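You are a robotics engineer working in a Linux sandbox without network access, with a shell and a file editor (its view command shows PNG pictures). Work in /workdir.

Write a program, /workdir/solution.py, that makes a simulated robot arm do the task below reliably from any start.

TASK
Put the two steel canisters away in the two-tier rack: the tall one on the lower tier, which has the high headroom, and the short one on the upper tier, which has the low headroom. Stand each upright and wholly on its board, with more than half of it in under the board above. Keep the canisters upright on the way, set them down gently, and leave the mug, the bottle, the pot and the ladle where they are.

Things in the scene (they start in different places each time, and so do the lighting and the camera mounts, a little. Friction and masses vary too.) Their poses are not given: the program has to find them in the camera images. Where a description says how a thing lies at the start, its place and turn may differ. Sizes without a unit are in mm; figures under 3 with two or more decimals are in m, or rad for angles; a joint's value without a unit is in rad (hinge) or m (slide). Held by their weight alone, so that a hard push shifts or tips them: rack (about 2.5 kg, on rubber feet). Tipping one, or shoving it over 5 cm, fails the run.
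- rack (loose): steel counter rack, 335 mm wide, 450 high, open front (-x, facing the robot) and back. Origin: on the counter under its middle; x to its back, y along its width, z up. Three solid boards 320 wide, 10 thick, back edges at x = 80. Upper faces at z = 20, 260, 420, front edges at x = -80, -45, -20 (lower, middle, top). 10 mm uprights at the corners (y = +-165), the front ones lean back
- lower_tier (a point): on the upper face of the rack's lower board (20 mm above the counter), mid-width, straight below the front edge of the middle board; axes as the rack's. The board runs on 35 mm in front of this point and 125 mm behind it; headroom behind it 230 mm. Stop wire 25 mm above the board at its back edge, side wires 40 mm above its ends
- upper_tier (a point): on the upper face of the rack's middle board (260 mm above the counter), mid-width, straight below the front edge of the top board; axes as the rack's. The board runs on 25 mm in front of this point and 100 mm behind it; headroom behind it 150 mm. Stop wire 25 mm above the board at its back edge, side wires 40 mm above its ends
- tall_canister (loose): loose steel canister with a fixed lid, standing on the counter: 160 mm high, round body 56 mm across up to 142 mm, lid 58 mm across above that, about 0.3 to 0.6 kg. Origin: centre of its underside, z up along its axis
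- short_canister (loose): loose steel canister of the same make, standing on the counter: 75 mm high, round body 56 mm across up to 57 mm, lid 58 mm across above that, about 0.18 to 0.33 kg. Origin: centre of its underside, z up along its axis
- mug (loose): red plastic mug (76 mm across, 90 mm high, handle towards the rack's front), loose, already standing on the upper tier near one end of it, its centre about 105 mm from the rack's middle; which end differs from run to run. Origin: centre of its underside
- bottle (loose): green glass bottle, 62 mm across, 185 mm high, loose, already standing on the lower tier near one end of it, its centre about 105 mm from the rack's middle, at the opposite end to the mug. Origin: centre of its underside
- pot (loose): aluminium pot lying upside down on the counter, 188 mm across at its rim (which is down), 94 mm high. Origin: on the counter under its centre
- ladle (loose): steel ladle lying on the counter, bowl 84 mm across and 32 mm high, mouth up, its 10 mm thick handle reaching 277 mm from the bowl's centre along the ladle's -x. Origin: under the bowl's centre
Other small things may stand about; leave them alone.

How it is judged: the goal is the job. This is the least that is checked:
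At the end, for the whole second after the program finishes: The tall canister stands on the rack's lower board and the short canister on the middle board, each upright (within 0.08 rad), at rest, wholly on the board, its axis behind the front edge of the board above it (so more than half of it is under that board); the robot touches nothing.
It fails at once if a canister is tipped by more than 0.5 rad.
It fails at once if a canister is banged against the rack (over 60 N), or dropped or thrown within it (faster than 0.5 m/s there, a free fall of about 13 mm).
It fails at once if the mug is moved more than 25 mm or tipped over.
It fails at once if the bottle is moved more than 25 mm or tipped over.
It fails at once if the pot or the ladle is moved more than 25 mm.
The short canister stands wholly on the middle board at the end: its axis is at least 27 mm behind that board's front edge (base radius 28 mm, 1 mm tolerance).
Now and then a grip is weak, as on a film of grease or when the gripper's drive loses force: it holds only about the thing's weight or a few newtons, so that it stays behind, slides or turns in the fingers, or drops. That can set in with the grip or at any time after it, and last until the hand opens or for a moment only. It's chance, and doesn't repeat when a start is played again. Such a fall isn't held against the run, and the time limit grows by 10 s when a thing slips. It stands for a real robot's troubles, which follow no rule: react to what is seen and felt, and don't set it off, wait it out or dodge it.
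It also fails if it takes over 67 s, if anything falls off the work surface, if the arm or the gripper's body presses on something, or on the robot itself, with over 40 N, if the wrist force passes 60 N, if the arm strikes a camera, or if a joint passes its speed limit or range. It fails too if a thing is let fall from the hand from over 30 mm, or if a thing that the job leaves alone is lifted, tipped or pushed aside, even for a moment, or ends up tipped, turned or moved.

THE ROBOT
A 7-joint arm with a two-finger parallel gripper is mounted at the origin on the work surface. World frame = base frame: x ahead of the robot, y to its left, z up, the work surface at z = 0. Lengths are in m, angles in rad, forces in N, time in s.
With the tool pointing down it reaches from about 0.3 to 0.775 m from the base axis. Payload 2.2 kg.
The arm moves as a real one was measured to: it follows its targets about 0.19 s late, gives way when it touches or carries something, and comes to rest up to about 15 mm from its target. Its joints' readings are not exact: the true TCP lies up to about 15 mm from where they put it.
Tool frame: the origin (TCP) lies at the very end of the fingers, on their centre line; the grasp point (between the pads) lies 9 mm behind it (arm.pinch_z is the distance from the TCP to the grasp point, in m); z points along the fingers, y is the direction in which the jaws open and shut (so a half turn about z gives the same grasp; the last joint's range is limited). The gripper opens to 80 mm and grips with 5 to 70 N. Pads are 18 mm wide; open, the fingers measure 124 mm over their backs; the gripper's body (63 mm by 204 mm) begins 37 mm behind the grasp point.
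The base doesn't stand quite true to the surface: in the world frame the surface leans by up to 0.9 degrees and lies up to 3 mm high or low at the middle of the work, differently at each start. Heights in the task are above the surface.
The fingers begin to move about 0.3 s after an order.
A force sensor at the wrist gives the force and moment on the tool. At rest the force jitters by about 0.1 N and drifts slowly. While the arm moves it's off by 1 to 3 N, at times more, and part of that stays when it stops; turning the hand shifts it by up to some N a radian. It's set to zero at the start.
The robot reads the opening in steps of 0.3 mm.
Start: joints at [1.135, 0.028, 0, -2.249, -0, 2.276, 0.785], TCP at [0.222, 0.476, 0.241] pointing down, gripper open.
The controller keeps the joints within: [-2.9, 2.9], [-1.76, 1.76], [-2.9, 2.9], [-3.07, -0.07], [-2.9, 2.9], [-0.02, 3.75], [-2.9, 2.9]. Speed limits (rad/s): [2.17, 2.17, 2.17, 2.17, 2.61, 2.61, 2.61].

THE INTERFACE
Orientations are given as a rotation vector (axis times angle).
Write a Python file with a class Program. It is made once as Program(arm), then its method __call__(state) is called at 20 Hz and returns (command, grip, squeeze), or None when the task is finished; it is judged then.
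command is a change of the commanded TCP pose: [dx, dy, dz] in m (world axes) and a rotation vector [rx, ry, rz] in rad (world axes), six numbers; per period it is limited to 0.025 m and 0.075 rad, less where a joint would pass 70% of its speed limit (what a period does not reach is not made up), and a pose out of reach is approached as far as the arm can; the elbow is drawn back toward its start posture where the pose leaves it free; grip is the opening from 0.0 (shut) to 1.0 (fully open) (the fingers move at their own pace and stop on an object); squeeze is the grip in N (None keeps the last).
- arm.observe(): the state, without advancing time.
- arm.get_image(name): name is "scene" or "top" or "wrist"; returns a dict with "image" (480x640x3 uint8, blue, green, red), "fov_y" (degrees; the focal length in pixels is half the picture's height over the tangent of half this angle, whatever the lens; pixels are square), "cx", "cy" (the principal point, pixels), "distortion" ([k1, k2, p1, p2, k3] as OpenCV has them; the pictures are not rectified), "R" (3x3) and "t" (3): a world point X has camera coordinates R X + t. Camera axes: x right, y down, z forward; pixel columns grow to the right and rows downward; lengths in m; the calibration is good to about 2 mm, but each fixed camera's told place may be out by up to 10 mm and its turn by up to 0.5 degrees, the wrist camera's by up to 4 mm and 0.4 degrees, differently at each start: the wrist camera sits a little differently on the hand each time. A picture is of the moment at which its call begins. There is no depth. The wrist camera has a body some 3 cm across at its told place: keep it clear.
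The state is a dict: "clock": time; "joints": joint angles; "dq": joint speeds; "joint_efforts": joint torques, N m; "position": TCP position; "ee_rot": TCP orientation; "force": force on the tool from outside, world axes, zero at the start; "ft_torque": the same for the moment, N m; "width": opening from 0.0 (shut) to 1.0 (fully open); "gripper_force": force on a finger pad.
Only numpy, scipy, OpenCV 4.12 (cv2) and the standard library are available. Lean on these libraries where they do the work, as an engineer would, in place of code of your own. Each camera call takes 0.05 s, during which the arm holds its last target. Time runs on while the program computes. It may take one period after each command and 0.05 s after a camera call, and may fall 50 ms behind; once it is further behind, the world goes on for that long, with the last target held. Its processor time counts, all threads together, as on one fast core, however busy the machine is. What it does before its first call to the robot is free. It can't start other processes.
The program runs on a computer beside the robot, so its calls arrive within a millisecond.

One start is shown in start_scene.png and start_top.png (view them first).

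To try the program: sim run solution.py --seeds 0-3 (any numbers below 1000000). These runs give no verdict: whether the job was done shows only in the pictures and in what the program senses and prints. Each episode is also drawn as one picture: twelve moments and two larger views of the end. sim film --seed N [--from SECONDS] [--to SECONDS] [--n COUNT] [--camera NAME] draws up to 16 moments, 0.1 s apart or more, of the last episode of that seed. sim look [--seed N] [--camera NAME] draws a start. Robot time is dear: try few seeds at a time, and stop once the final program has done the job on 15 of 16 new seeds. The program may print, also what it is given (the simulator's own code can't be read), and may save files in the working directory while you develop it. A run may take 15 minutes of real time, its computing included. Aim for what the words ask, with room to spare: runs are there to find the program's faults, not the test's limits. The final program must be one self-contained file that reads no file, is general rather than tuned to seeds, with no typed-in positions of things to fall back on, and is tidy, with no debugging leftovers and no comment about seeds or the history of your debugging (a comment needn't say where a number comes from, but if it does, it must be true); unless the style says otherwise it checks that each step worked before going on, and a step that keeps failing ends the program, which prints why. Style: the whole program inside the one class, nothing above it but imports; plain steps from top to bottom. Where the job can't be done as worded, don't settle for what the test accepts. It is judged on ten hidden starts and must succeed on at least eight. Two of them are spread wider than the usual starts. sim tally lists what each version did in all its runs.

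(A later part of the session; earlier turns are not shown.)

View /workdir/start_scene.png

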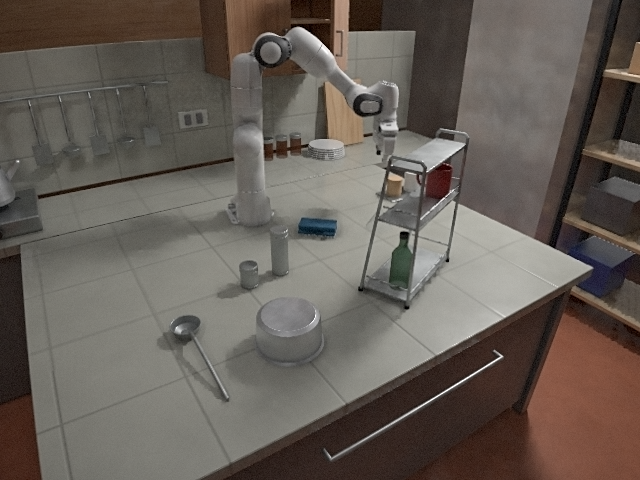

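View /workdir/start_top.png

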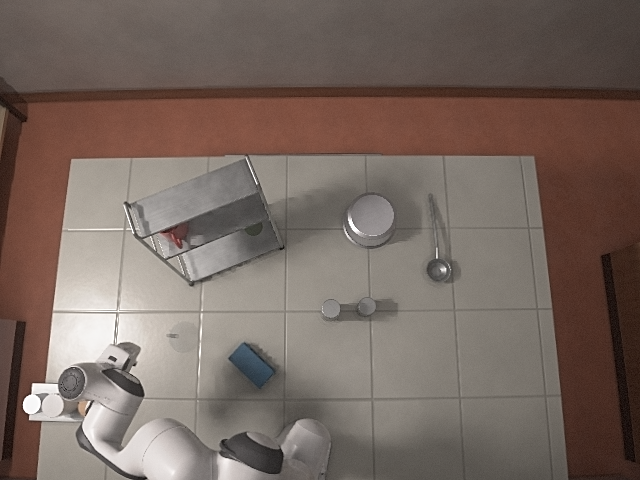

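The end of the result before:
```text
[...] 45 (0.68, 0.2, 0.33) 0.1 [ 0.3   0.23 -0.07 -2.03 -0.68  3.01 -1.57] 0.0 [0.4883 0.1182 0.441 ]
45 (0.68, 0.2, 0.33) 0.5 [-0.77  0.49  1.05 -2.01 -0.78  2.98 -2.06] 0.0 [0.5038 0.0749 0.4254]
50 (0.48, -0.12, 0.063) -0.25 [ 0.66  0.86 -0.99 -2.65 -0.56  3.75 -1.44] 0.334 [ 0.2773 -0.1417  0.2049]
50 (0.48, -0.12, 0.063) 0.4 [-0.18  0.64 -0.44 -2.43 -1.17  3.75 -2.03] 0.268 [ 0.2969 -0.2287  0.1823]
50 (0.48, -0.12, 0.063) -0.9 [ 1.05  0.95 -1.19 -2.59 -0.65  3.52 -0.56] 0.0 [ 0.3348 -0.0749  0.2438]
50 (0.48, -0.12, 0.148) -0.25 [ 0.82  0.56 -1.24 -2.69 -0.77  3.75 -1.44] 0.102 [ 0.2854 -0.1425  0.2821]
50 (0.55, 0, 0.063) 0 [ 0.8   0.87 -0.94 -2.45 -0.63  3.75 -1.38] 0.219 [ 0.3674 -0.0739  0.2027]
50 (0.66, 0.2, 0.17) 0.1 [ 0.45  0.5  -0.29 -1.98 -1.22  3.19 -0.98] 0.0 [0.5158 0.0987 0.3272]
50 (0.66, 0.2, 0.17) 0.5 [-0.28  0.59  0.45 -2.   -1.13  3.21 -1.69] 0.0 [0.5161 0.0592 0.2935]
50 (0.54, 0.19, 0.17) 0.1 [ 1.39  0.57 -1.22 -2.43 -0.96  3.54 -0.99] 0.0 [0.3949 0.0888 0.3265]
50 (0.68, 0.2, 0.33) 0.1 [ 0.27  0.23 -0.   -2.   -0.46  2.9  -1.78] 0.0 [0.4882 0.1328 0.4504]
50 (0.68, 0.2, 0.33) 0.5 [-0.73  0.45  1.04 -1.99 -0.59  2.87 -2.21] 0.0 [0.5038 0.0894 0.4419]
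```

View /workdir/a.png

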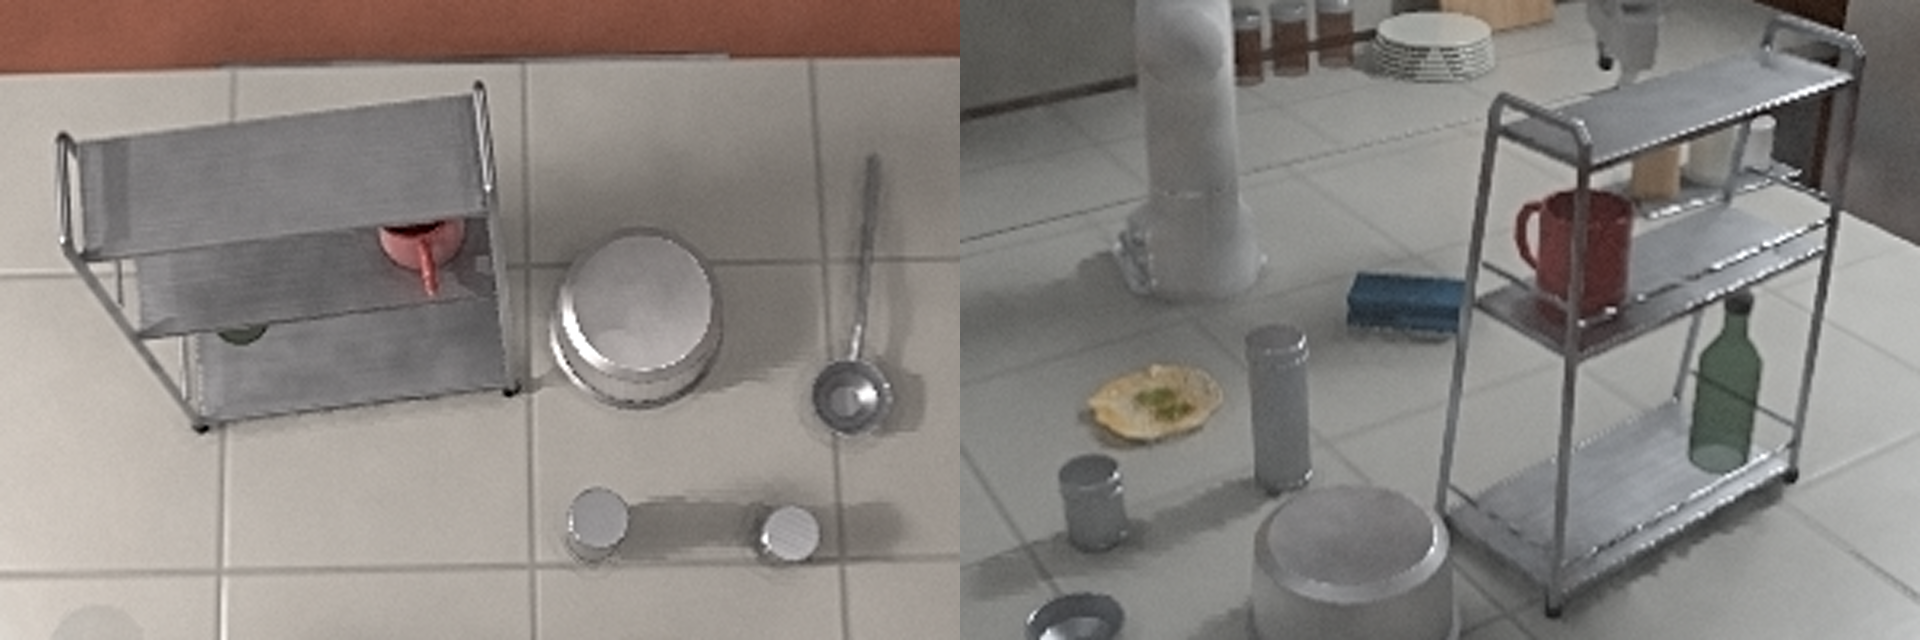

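```bash
cd /workdir; cat > exp1.py <<'E'
import numpy as np, pickle, glob
from scipy.spatial.transform import Rotation as Ro
def ori(yaw,th):
    return Ro.from_euler('ZY',[yaw,np.pi/2+th])
class Program:
    def __init__(s, arm):
        s.arm=arm; s.g=s.run(); s.log=[]; s.ims=[]; s.grip=1.0
    def __call__(s, st):
        s.st=st
        c=next(s.g,None)
        if c is None:
            n=len(glob.glob('/workdir/d/e*.pkl'))
            pickle.dump((s.log,s.ims),open('/workdir/d/e%02d.pkl'%n,'wb')); return None
        s.log.append((st,c,s.p.copy(),s.R.as_rotvec()))
        return c,s.grip,20
    def move(s,p,R,T,w=1.0):
        p0,R0=s.p,s.R; d=(R*R0.inv()).as_rotvec(); n=int(T*20)
        for i in range(1,n+1):
            a=.5-.5*np.cos(np.pi*i/n); pn=p0+a*(np.array(p)-p0); Rn=Ro.from_rotvec(a*d)*R0
            c=np.r_[pn-s.p,(Rn*s.R.inv()).as_rotvec()]; s.p,s.R=pn,Rn
            yield c
        for i in range(int(w*20)): yield np.zeros(6)
        st=s.st
        print(round(st['clock'],1),st['joints'].round(2),((st['position']-s.p)*1000).round(1),(Ro.from_rotvec(st['ee_rot'])*s.R.inv()).as_rotvec().round(3),st['force'].round(1))
        d={n:s.arm.get_image(n) for n in ('top','scene','wrist')};d['st']=st;s.ims.append(d)
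    def run(s):
        s.p=s.st['position'].copy(); s.R=Ro.from_rotvec(s.st['ee_rot']); t=np.radians(45)
        yield from s.move([.42,.15,.33],ori(.25,np.radians(65)),3.5)
        yield from s.move([.47,.08,.33],ori(.15,t),1.5)
        yield from s.move([.5,.09,.2],ori(.15,t),1.5)
        yield from s.move([.44,-.2,.25],ori(.3,t),2.5)
        yield from s.move([.44,-.25,.15],ori(.5,t),1.5)
        yield from s.move([.44,-.25,.25],ori(.5,t),1.5,0)
        yield from s.move([.44,-.25,.25],ori(-1.3,t),3)
        yield from s.move([.44,-.25,.15],ori(-1.4,t),1.5)
        s.grip=0
        yield from s.move([.44,-.25,.15],ori(-1.4,t),.5)
E
sim run exp1.py --seeds 0
```

```text
seed 0: ran (27.65 s)
  peaks (forces smoothed over 0.04 s; joint_speed as a share of its limit): {'wrist_N': 0.94, 'joint_speed': 0.68}
  printed:
    4.5 [ 0.64 -0.54 -0.31 -2.69 -0.39  2.57 -1.97] [ 0.8 -1.   1.9] [-0.009  0.006 -0.01 ] [-1.2 -1.7 -0.6]
    7.2 [ 0.17 -0.43 -0.09 -2.82 -0.41  3.17 -2.01] [1.3 0.1 1.2] [-0.001  0.01  -0.006] [-1.3 -1.5 -0.9]
    9.8 [-0.12  0.08  0.34 -2.79  0.14  3.64 -2.45] [-2.3 -1.9 -1.8] [-0.001  0.013 -0.   ] [-1.2 -1.8 -0.9]
    13.4 [-1.46  0.17  0.66 -2.42 -1.84  3.74 -1.46] [ 4.5 23.9 -7.6] [-0.017  0.004 -0.02 ] [-1.  -1.7 -0.8]
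    16.1 [-1.41  0.61  0.55 -2.14 -2.15  3.73 -1.52] [ 3.7 26.2 -1.5] [ 0.01  -0.    -0.024] [-0.6 -1.8 -0.8]
    17.8 [-1.76  0.59  1.1  -2.03 -2.77  3.74 -0.8 ] [  5.3  27.1 -11.2] [-0.025  0.011 -0.014] [-1.2 -1.6 -0.7]
    21.9 [-2.23  0.4   1.94 -2.54 -1.53  2.17 -0.29] [ 4.8 23.7 -6. ] [ 0.002 -0.001  0.011] [-0.9 -0.2 -0.8]
    24.6 [-1.09  0.21  0.77 -2.47 -1.56  2.34  0.01] [  4.7  21.2 -11.1] [-0.003  0.016 -0.   ] [-0.6 -0.5 -1. ]
    26.2 [-0.73  0.16  0.4  -2.47 -1.52  2.4   0.01] [ 5.2 20.2 -9.2] [-0.012  0.014 -0.002] [-1.1 -0.6 -0.8]
seed 0 drawn, picture: /workdir/pics/film_9_0.png
1 run
```

```bash
cd /workdir; python3 -c "
import pickle,cv2,numpy as np
log,ims=pickle.load(open('d/e00.pkl','rb'))
w=[i['wrist']['image'] for i in ims]
cv2.imwrite('a.png',np.vstack([np.hstack(w[i:i+3]) for i in (0,3,6)]))
w=[cv2.resize(i['scene']['image'][60:340,140:513],(640,480)) for i in ims]
cv2.imwrite('b.png',np.vstack([np.hstack(w[i:i+3]) for i in (0,3,6)]))
np.set_printoptions(precision=2,suppress=True,linewidth=170)
for st,c,p,r in log[::6]: print('%.2f'%st['clock'],st['joints'],(st['position']-p)*1000,st['force'],st['width'])
"
```

View /workdir/a.png

View /workdir/b.png

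```text
0.00 [ 1.13  0.03 -0.   -2.25  0.    2.28  0.79] [-0.1   0.16 -0.04] [0. 0. 0.] 0.9994285714285716
0.30 [ 1.13  0.03 -0.   -2.25  0.    2.28  0.78] [-4.56  7.85 -2.15] [-0.33 -0.07  0.07] 0.9994285714285716
0.60 [ 1.13  0.03 -0.01 -2.25 -0.01  2.28  0.71] [-8.47 22.9  -7.18] [-0.57  0.2  -0.2 ] 0.9994285714285716
0.90 [ 1.11 -0.   -0.03 -2.27 -0.06  2.26  0.57] [-10.41  33.22 -11.1 ] [-0.7   0.06 -0.31] 0.9994285714285716
1.20 [ 1.09 -0.06 -0.05 -2.32 -0.13  2.25  0.36] [-12.54  39.65 -12.07] [-0.06  0.9  -0.54] 0.9994285714285716
1.50 [ 1.06 -0.13 -0.08 -2.38 -0.21  2.25  0.1 ] [-13.58  43.12 -12.82] [-0.82  0.81 -0.34] 0.9994285714285716
1.80 [ 1.02 -0.22 -0.12 -2.45 -0.31  2.25 -0.21] [-14.32  41.21 -11.62] [-1.66 -0.01 -0.57] 0.9994285714285716
2.10 [ 0.97 -0.32 -0.18 -2.52 -0.41  2.29 -0.54] [-12.83  38.58 -10.14] [-1.64 -0.53  0.07] 0.9994285714285716
2.40 [ 0.91 -0.41 -0.24 -2.59 -0.49  2.36 -0.89] [-10.51  33.72  -9.27] [-1.51 -0.89 -0.94] 0.9994285714285716
2.70 [ 0.86 -0.47 -0.31 -2.64 -0.53  2.44 -1.23] [-7.95 26.75 -7.51] [-1.57 -0.86 -1.1 ] 0.9994285714285716
3.00 [ 0.82 -0.52 -0.38 -2.66 -0.53  2.49 -1.53] [-4.7  18.44 -5.31] [-1.74 -2.64 -0.38] 0.9994285714285716
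3.30 [ 0.79 -0.54 -0.42 -2.67 -0.53  2.53 -1.75] [ 0.12  8.44 -2.74] [-1.3  -2.06 -0.74] 0.9994285714285716
3.60 [ 0.76 -0.54 -0.42 -2.67 -0.5   2.55 -1.87] [ 4.27  0.14 -0.95] [-1.6  -1.86 -0.95] 0.9994285714285716
3.90 [ 0.72 -0.54 -0.39 -2.68 -0.46  2.56 -1.91] [ 3.33 -0.61  0.12] [-1.34 -2.08 -0.88] 0.9994285714285716
4.20 [ 0.68 -0.54 -0.34 -2.69 -0.42  2.56 -1.94] [ 1.87 -0.62  1.14] [-1.34 -1.63 -0.47] 0.9994285714285716
4.50 [ 0.64 -0.54 -0.31 -2.69 -0.39  2.57 -1.97] [ 0.7  -0.77  1.93] [-1.18 -1.75 -0.63] 0.9994285714285716
4.95 [ 0.61 -0.54 -0.27 -2.7  -0.36  2.59 -1.99] [-4.88  6.9   2.75] [-1.3  -1.35 -0.74] 0.9994285714285716
5.25 [ 0.54 -0.53 -0.25 -2.72 -0.36  2.68 -2.  ] [-9.25 15.62  3.1 ] [-1.5  -2.52 -0.45] 0.9994285714285716
5.55 [ 0.44 -0.52 -0.22 -2.77 -0.37  2.84 -2.01] [-10.27  17.55   3.38] [-1.26 -1.41  0.09] 0.9994285714285716
5.85 [ 0.32 -0.48 -0.18 -2.8  -0.41  3.02 -2.01] [-7.46 11.27  3.46] [-1.01 -1.89 -1.02] 0.9994285714285716
6.15 [ 0.21 -0.44 -0.13 -2.82 -0.42  3.14 -2.01] [-1.16  1.15  2.22] [-1.03 -1.77 -0.88] 0.9994285714285716
6.45 [ 0.18 -0.43 -0.11 -2.82 -0.42  3.17 -2.01] [ 1.22 -1.33  0.71] [-1.12 -1.5  -0.94] 0.9994285714285716
6.75 [ 0.18 -0.43 -0.1  -2.82 -0.42  3.17 -2.01] [ 1.15 -0.59  0.84] [-0.98 -1.41 -0.64] 0.9994285714285716
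7.05 [ 0.17 -0.43 -0.09 -2.82 -0.41  3.17 -2.01] [ 1.24 -0.11  1.05] [-1.13 -1.74 -0.77] 0.9994285714285716
7.50 [ 0.17 -0.43 -0.09 -2.82 -0.4   3.17 -2.02] [-0.67 -0.4   9.78] [-1.07 -1.69 -0.67] 0.9994285714285716
7.80 [ 0.12 -0.4  -0.04 -2.83 -0.38  3.22 -2.02] [-6.7  -0.93 28.99] [-0.95 -1.27 -0.4 ] 0.9994285714285716
8.10 [-0.05 -0.29  0.15 -2.84 -0.32  3.35 -2.05] [-10.35  -0.5   37.27] [-1.01 -1.31 -0.33] 0.9994285714285716
8.40 [-0.24 -0.14  0.41 -2.84 -0.07  3.5  -2.24] [-11.52  -1.81  30.74] [-1.2  -1.87 -0.55] 0.9994285714285716
8.70 [-0.26  0.01  0.47 -2.82  0.11  3.6  -2.41] [-9.48 -3.47 14.57] [-1.11 -2.19 -0.87] 0.9994285714285716
9.00 [-0.23  0.08  0.45 -2.79  0.14  3.64 -2.45] [-3.9  -1.49 -0.42] [-1.23 -1.91 -0.89] 0.9994285714285716
9.30 [-0.18  0.08  0.4  -2.79  0.14  3.64 -2.45] [-2.58 -1.18 -1.27] [-1.27 -1.89 -0.7 ] 0.9994285714285716
9.60 [-0.14  0.08  0.36 -2.79  0.14  3.64 -2.45] [-2.41 -1.58 -1.61] [-1.14 -1.88 -0.65] 0.9994285714285716
10.05 [-0.1   0.08  0.32 -2.79  0.14  3.64 -2.45] [-1.7   0.72 -2.35] [-1.33 -1.92 -0.83] 0.9994285714285716
10.35 [-0.09  0.08  0.29 -2.79  0.11  3.64 -2.44] [ 3.72 15.47 -5.78] [-1.18 -1.88 -0.99] 0.9994285714285716
10.65 [-0.14  0.08  0.23 -2.79 -0.09  3.64 -2.35] [ 13.39  32.28 -10.75] [-0.54 -1.57 -0.51] 0.9994285714285716
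10.95 [-0.26  0.05  0.14 -2.8  -0.44  3.64 -2.2 ] [ 16.51  38.33 -12.65] [-0.05 -1.88 -0.96] 0.9994285714285716
11.25 [-0.39  0.02  0.02 -2.78 -0.89  3.66 -1.99] [ 10.15  41.89 -13.22] [-1.18 -1.36 -0.74] 0.9994285714285716
11.55 [-0.51  0.02 -0.07 -2.69 -1.29  3.7  -1.77] [ 6.58 40.33 -7.28] [-1.19 -1.74 -0.97] 0.9994285714285716
11.85 [-0.8   0.05  0.11 -2.6  -1.51  3.73 -1.64] [ 6.85 44.64 -8.32] [-1.24 -2.23 -0.63] 0.9994285714285716
12.15 [-1.22  0.09  0.47 -2.52 -1.67  3.73 -1.55] [  5.75  45.54 -11.56] [-0.4  -1.81 -1.1 ] 0.9994285714285716
12.45 [-1.43  0.14  0.63 -2.45 -1.81  3.74 -1.48] [ 2.37 26.47 -8.37] [-1.59 -2.06 -0.56] 0.9994285714285716
12.75 [-1.46  0.16  0.66 -2.42 -1.84  3.74 -1.46] [ 3.89 22.69 -7.68] [-1.24 -1.76 -0.67] 0.9994285714285716
13.05 [-1.46  0.17  0.66 -2.42 -1.84  3.74 -1.46] [ 4.54 23.87 -7.56] [-0.88 -1.79 -0.86] 0.9994285714285716
13.35 [-1.46  0.17  0.66 -2.42 -1.84  3.74 -1.46] [ 4.53 23.86 -7.55] [-0.85 -1.78 -0.72] 0.9994285714285716
13.80 [-1.46  0.17  0.66 -2.42 -1.84  3.74 -1.46] [ 4.45 27.25 -0.97] [-1.05 -1.89 -0.64] 0.9994285714285716
14.10 [-1.47  0.2   0.66 -2.41 -1.87  3.74 -1.46] [ 3.27 37.44 16.65] [-1.24 -1.21  0.01] 0.9994285714285716
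14.40 [-1.47  0.29  0.64 -2.36 -1.94  3.73 -1.48] [-0.33 40.19 28.04] [-0.58 -2.37 -0.81] 0.9994285714285716
14.70 [-1.45  0.43  0.59 -2.28 -2.03  3.73 -1.52] [-2.85 36.21 24.81] [-1.01 -1.94 -1.11] 0.9994285714285716
15.00 [-1.42  0.55  0.56 -2.19 -2.11  3.73 -1.52] [-0.64 31.09 10.67] [-1.27 -2.16 -1.35] 0.9994285714285716
15.30 [-1.41  0.6   0.55 -2.15 -2.15  3.73 -1.52] [ 2.36 26.49 -1.04] [-0.81 -2.08 -1.16] 0.9994285714285716
15.60 [-1.41  0.61  0.55 -2.14 -2.15  3.73 -1.52] [ 3.61 26.2  -1.53] [-0.96 -2.34 -0.78] 0.9994285714285716
15.90 [-1.41  0.61  0.55 -2.14 -2.15  3.73 -1.52] [ 3.72 26.19 -1.48] [-0.79 -1.97 -1.01] 0.9994285714285716
16.35 [-1.41  0.61  0.55 -2.14 -2.15  3.73 -1.52] [ 3.71 26.19 -3.93] [-0.83 -1.83 -0.98] 0.9994285714285716
16.65 [-1.41  0.61  0.55 -2.14 -2.17  3.73 -1.52] [  3.55  25.46 -21.88] [-1.14 -1.94 -1.24] 0.9994285714285716
16.95 [-1.45  0.6   0.62 -2.11 -2.25  3.73 -1.41] [  8.27  28.06 -36.36] [-0.74 -2.29 -1.49] 0.9994285714285716
17.25 [-1.56  0.58  0.79 -2.08 -2.42  3.73 -1.21] [  8.85  28.   -33.88] [-1.25 -2.01 -0.75] 0.9994285714285716
17.55 [-1.69  0.58  0.99 -2.05 -2.64  3.73 -0.95] [  6.21  27.58 -22.19] [-0.9  -1.43 -1.45] 0.9994285714285716
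18.00 [-1.78  0.62  1.14 -2.02 -2.83  3.74 -0.74] [ 5.81 25.75 -6.66] [-0.78 -1.62 -0.67] 0.9994285714285716
18.30 [-1.79  0.63  1.15 -2.02 -2.83  3.74 -0.73] [ 5.24 24.54 -6.28] [-0.4  -2.16 -0.89] 0.9994285714285716
18.60 [-1.84  0.62  1.19 -2.05 -2.82  3.67 -0.68] [ 9.23 22.56 -5.05] [-1.43 -1.63 -0.87] 0.9994285714285716
18.90 [-1.94  0.57  1.27 -2.16 -2.7   3.52 -0.65] [13.37 23.31 -2.09] [-0.8  -1.83 -1.17] 0.9994285714285716
19.20 [-2.11  0.48  1.41 -2.31 -2.47  3.34 -0.66] [16.72 24.64  4.5 ] [-1.46 -1.58 -0.45] 0.9994285714285716
19.50 [-2.33  0.42  1.66 -2.46 -2.21  3.09 -0.67] [15.64 24.33  4.63] [-1.24 -1.05 -0.65] 0.9994285714285716
19.80 [-2.44  0.43  1.85 -2.56 -1.99  2.79 -0.63] [11.5  21.74 -3.49] [-1.47 -0.64 -1.07] 0.9994285714285716
20.10 [-2.43  0.45  1.95 -2.6  -1.82  2.54 -0.52] [ 7.94 20.06 -3.6 ] [-0.97 -1.3  -0.96] 0.9994285714285716
20.40 [-2.37  0.44  1.99 -2.59 -1.68  2.36 -0.42] [ 3.22 22.84 -5.49] [-1.11 -0.48 -0.71] 0.9994285714285716
20.70 [-2.31  0.43  1.99 -2.57 -1.57  2.25 -0.34] [ 2.58 24.96 -4.67] [-0.58 -0.43 -1.2 ] 0.9994285714285716
21.00 [-2.27  0.41  1.97 -2.55 -1.53  2.2  -0.3 ] [ 4.14 25.44 -4.65] [-1.13 -0.57 -0.77] 0.9994285714285716
21.30 [-2.25  0.4   1.96 -2.54 -1.53  2.19 -0.3 ] [ 4.4  24.12 -5.38] [-1.02 -0.1  -0.82] 0.9994285714285716
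21.60 [-2.24  0.4   1.95 -2.54 -1.53  2.18 -0.29] [ 4.59 23.84 -5.8 ] [-0.73 -0.4  -0.65] 0.9994285714285716
21.90 [-2.23  0.4   1.94 -2.54 -1.53  2.17 -0.29] [ 4.76 23.74 -5.74] [-0.92 -0.19 -0.82] 0.9994285714285716
22.35 [-2.22  0.4   1.93 -2.54 -1.53  2.17 -0.29] [ 4.52 23.66  5.13] [-0.96  0.1  -0.68] 0.9994285714285716
22.65 [-2.16  0.39  1.86 -2.54 -1.53  2.18 -0.25] [ 1.36 23.38 17.43] [-1.32 -0.73 -0.2 ] 0.9994285714285716
22.95 [-1.98  0.3   1.66 -2.54 -1.53  2.27 -0.17] [-1.8  26.18 11.72] [-1.43  0.06 -0.83] 0.9994285714285716
23.25 [-1.65  0.25  1.33 -2.51 -1.54  2.28 -0.08] [ 0.57 27.    7.85] [-0.7  -0.17 -0.69] 0.9994285714285716
23.55 [-1.46  0.26  1.14 -2.5  -1.57  2.28 -0.02] [ 1.08 24.91 -0.27] [-0.51 -0.3  -0.88] 0.9994285714285716
23.85 [-1.34  0.26  1.02 -2.48 -1.57  2.28 -0.  ] [ 2.   23.52 -8.24] [-0.61 -0.24 -0.88] 0.9994285714285716
24.15 [-1.23  0.24  0.9  -2.48 -1.57  2.3   0.  ] [  3.99  22.17 -11.87] [-0.68 -0.39 -0.75] 0.9994285714285716
24.45 [-1.12  0.22  0.8  -2.47 -1.56  2.33  0.01] [  4.61  21.32 -11.48] [-0.74 -0.69 -0.83] 0.9994285714285716
24.90 [-1.02  0.19  0.7  -2.47 -1.55  2.35  0.01] [ 5.3  21.23 -9.62] [-0.89 -0.3  -0.82] 0.9994285714285716
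25.20 [-0.95  0.19  0.62 -2.47 -1.54  2.37  0.01] [  4.79  20.46 -10.21] [-0.8  -0.38 -0.91] 0.8045714285714286
25.50 [-0.87  0.18  0.54 -2.47 -1.53  2.38  0.01] [ 5.   20.55 -9.84] [-0.84 -0.19 -0.92] 0.4337142857142857
25.80 [-0.81  0.17  0.48 -2.47 -1.53  2.39  0.01] [ 5.08 20.37 -9.52] [-1.07 -0.48 -0.79] 0.05971428571428572
26.10 [-0.75  0.16  0.42 -2.47 -1.52  2.4   0.01] [ 5.15 20.25 -9.31] [-0.9  -0.48 -0.46] 0.006285714285714286
```

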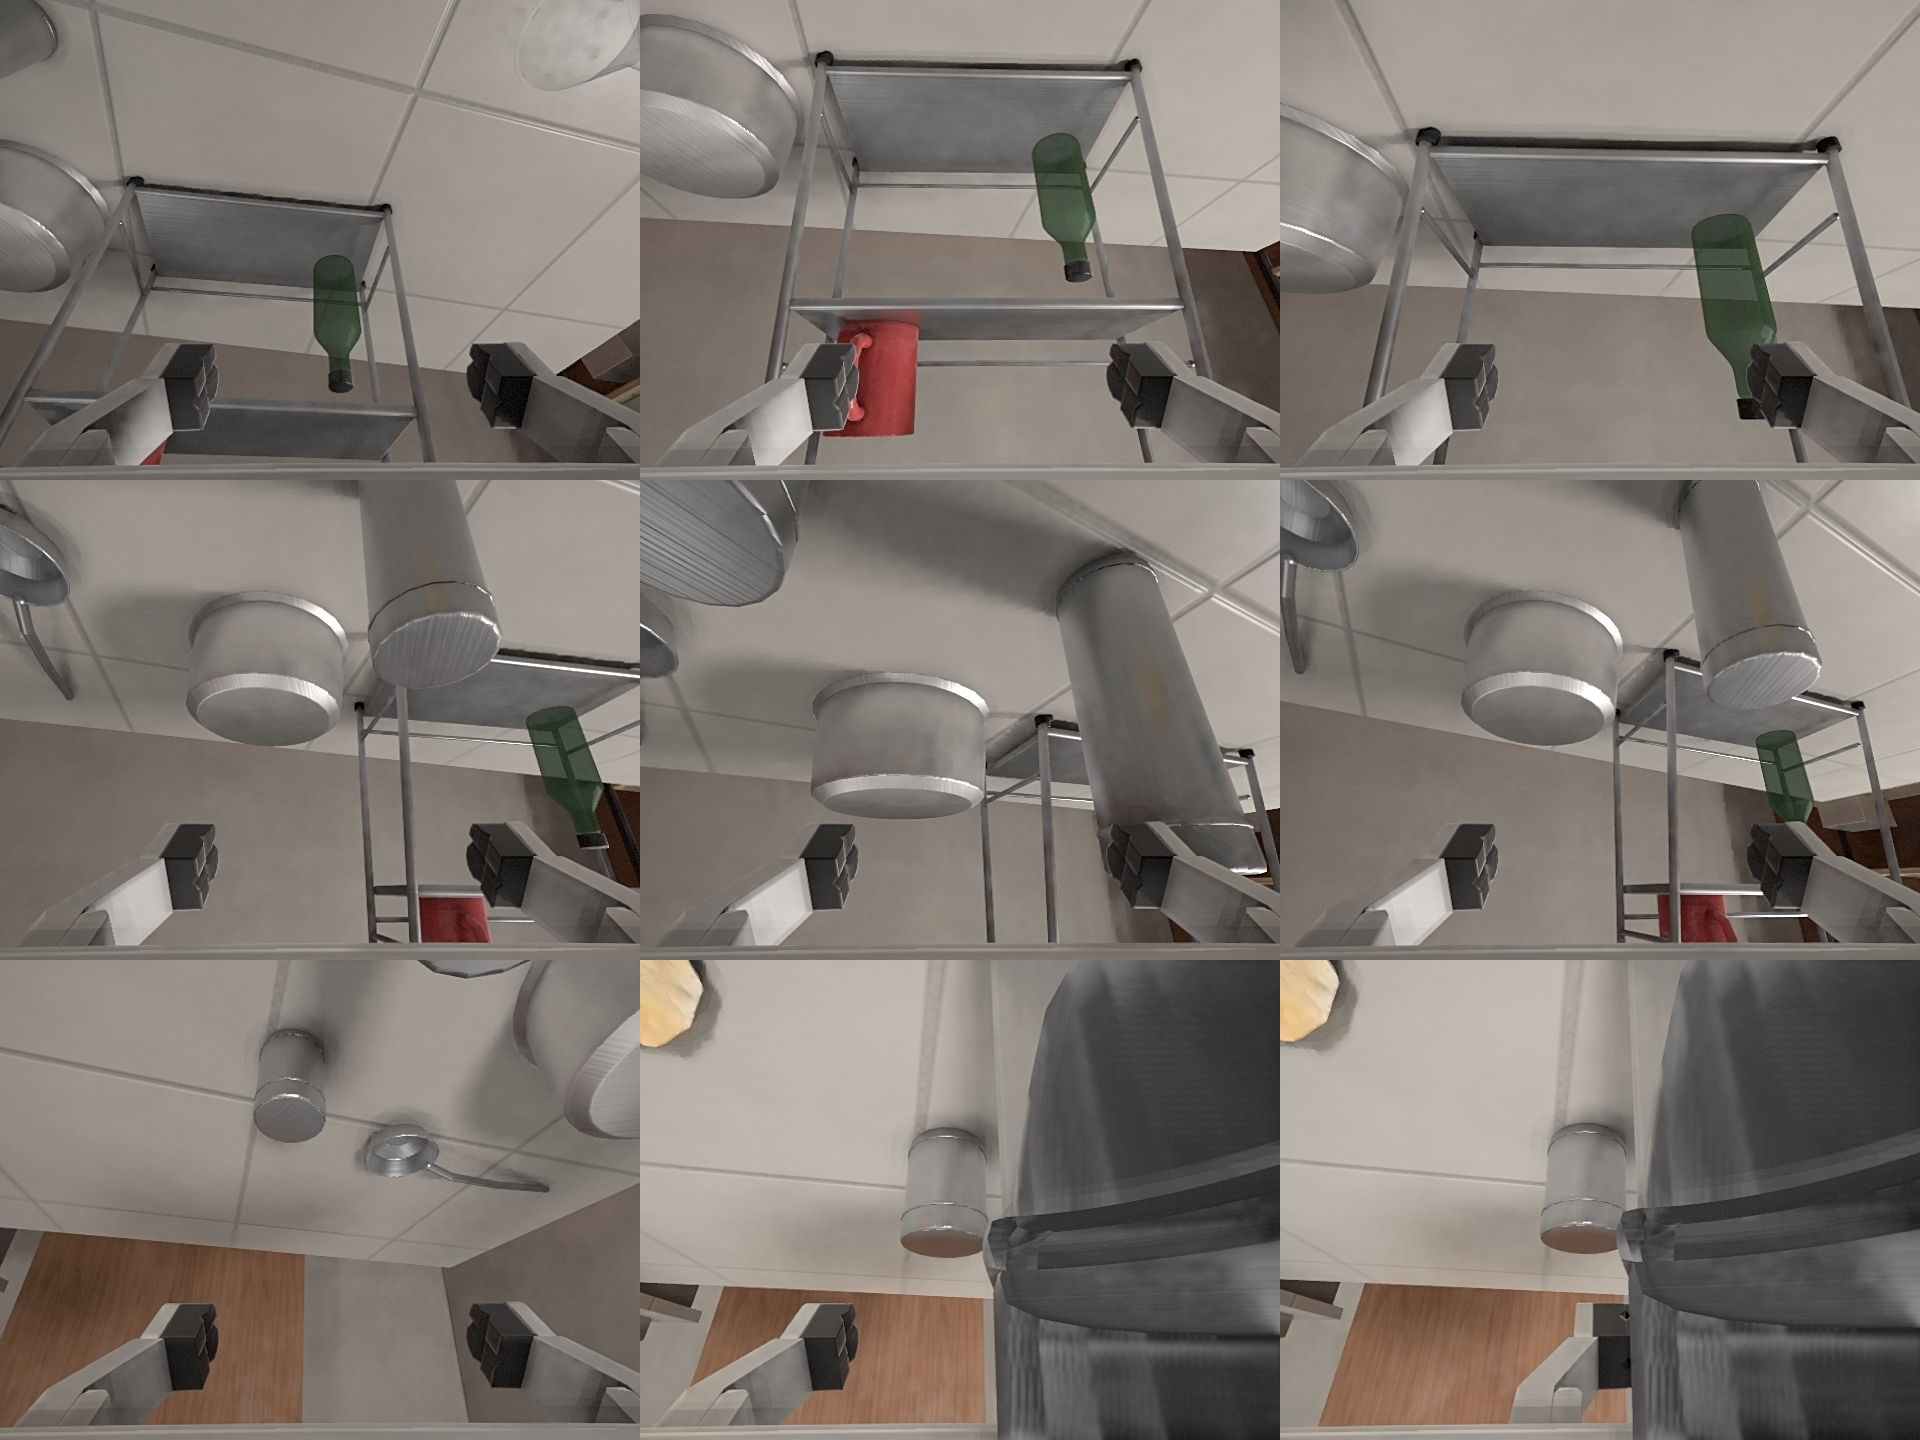

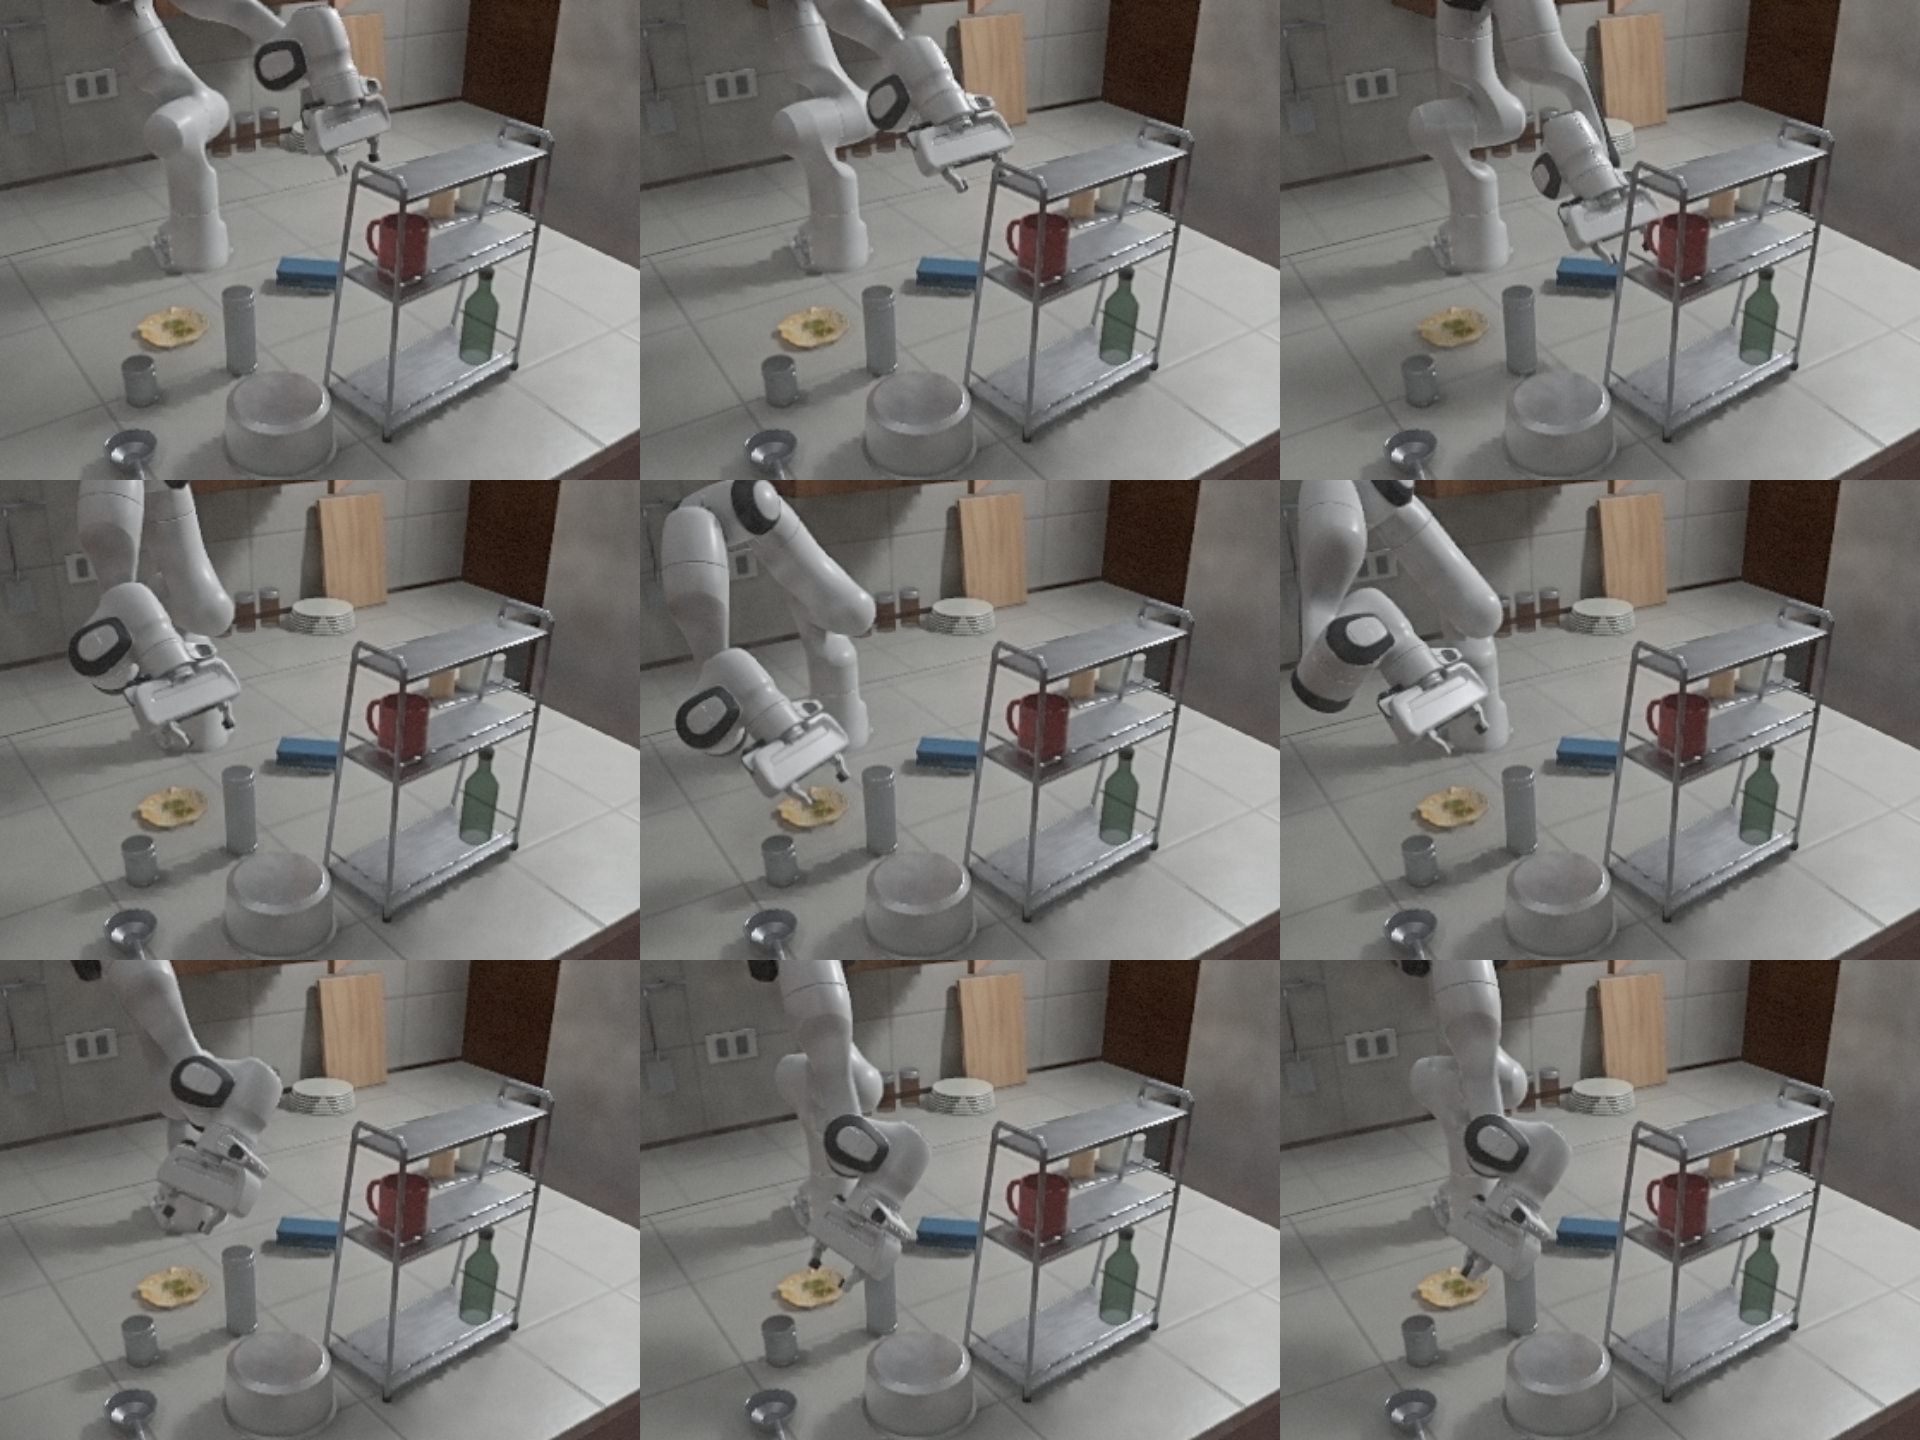

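```bash
cd /workdir; python3 -c "
import pickle,cv2,numpy as np
log,ims=pickle.load(open('d/e00.pkl','rb'))
w=[i['wrist']['image'] for i in ims]
z=lambda a,f:cv2.resize(a,None,fx=f,fy=f,interpolation=cv2.INTER_CUBIC)
top=np.hstack([z(w[1][30:430,130:610],2),z(w[7][150:310,220:412],5)])
f=[pickle.load(open('d/p%02d.pkl'%i,'rb'))['wrist']['image'] for i in range(8)]
r=[z(np.hstack([a[320:450,130:250],a[320:450,440:560]]),2) for a in f]
cv2.imwrite('a.png',np.vstack([top,np.hstack(r[:4]),np.hstack(r[4:])]))
"
```

View /workdir/a.png

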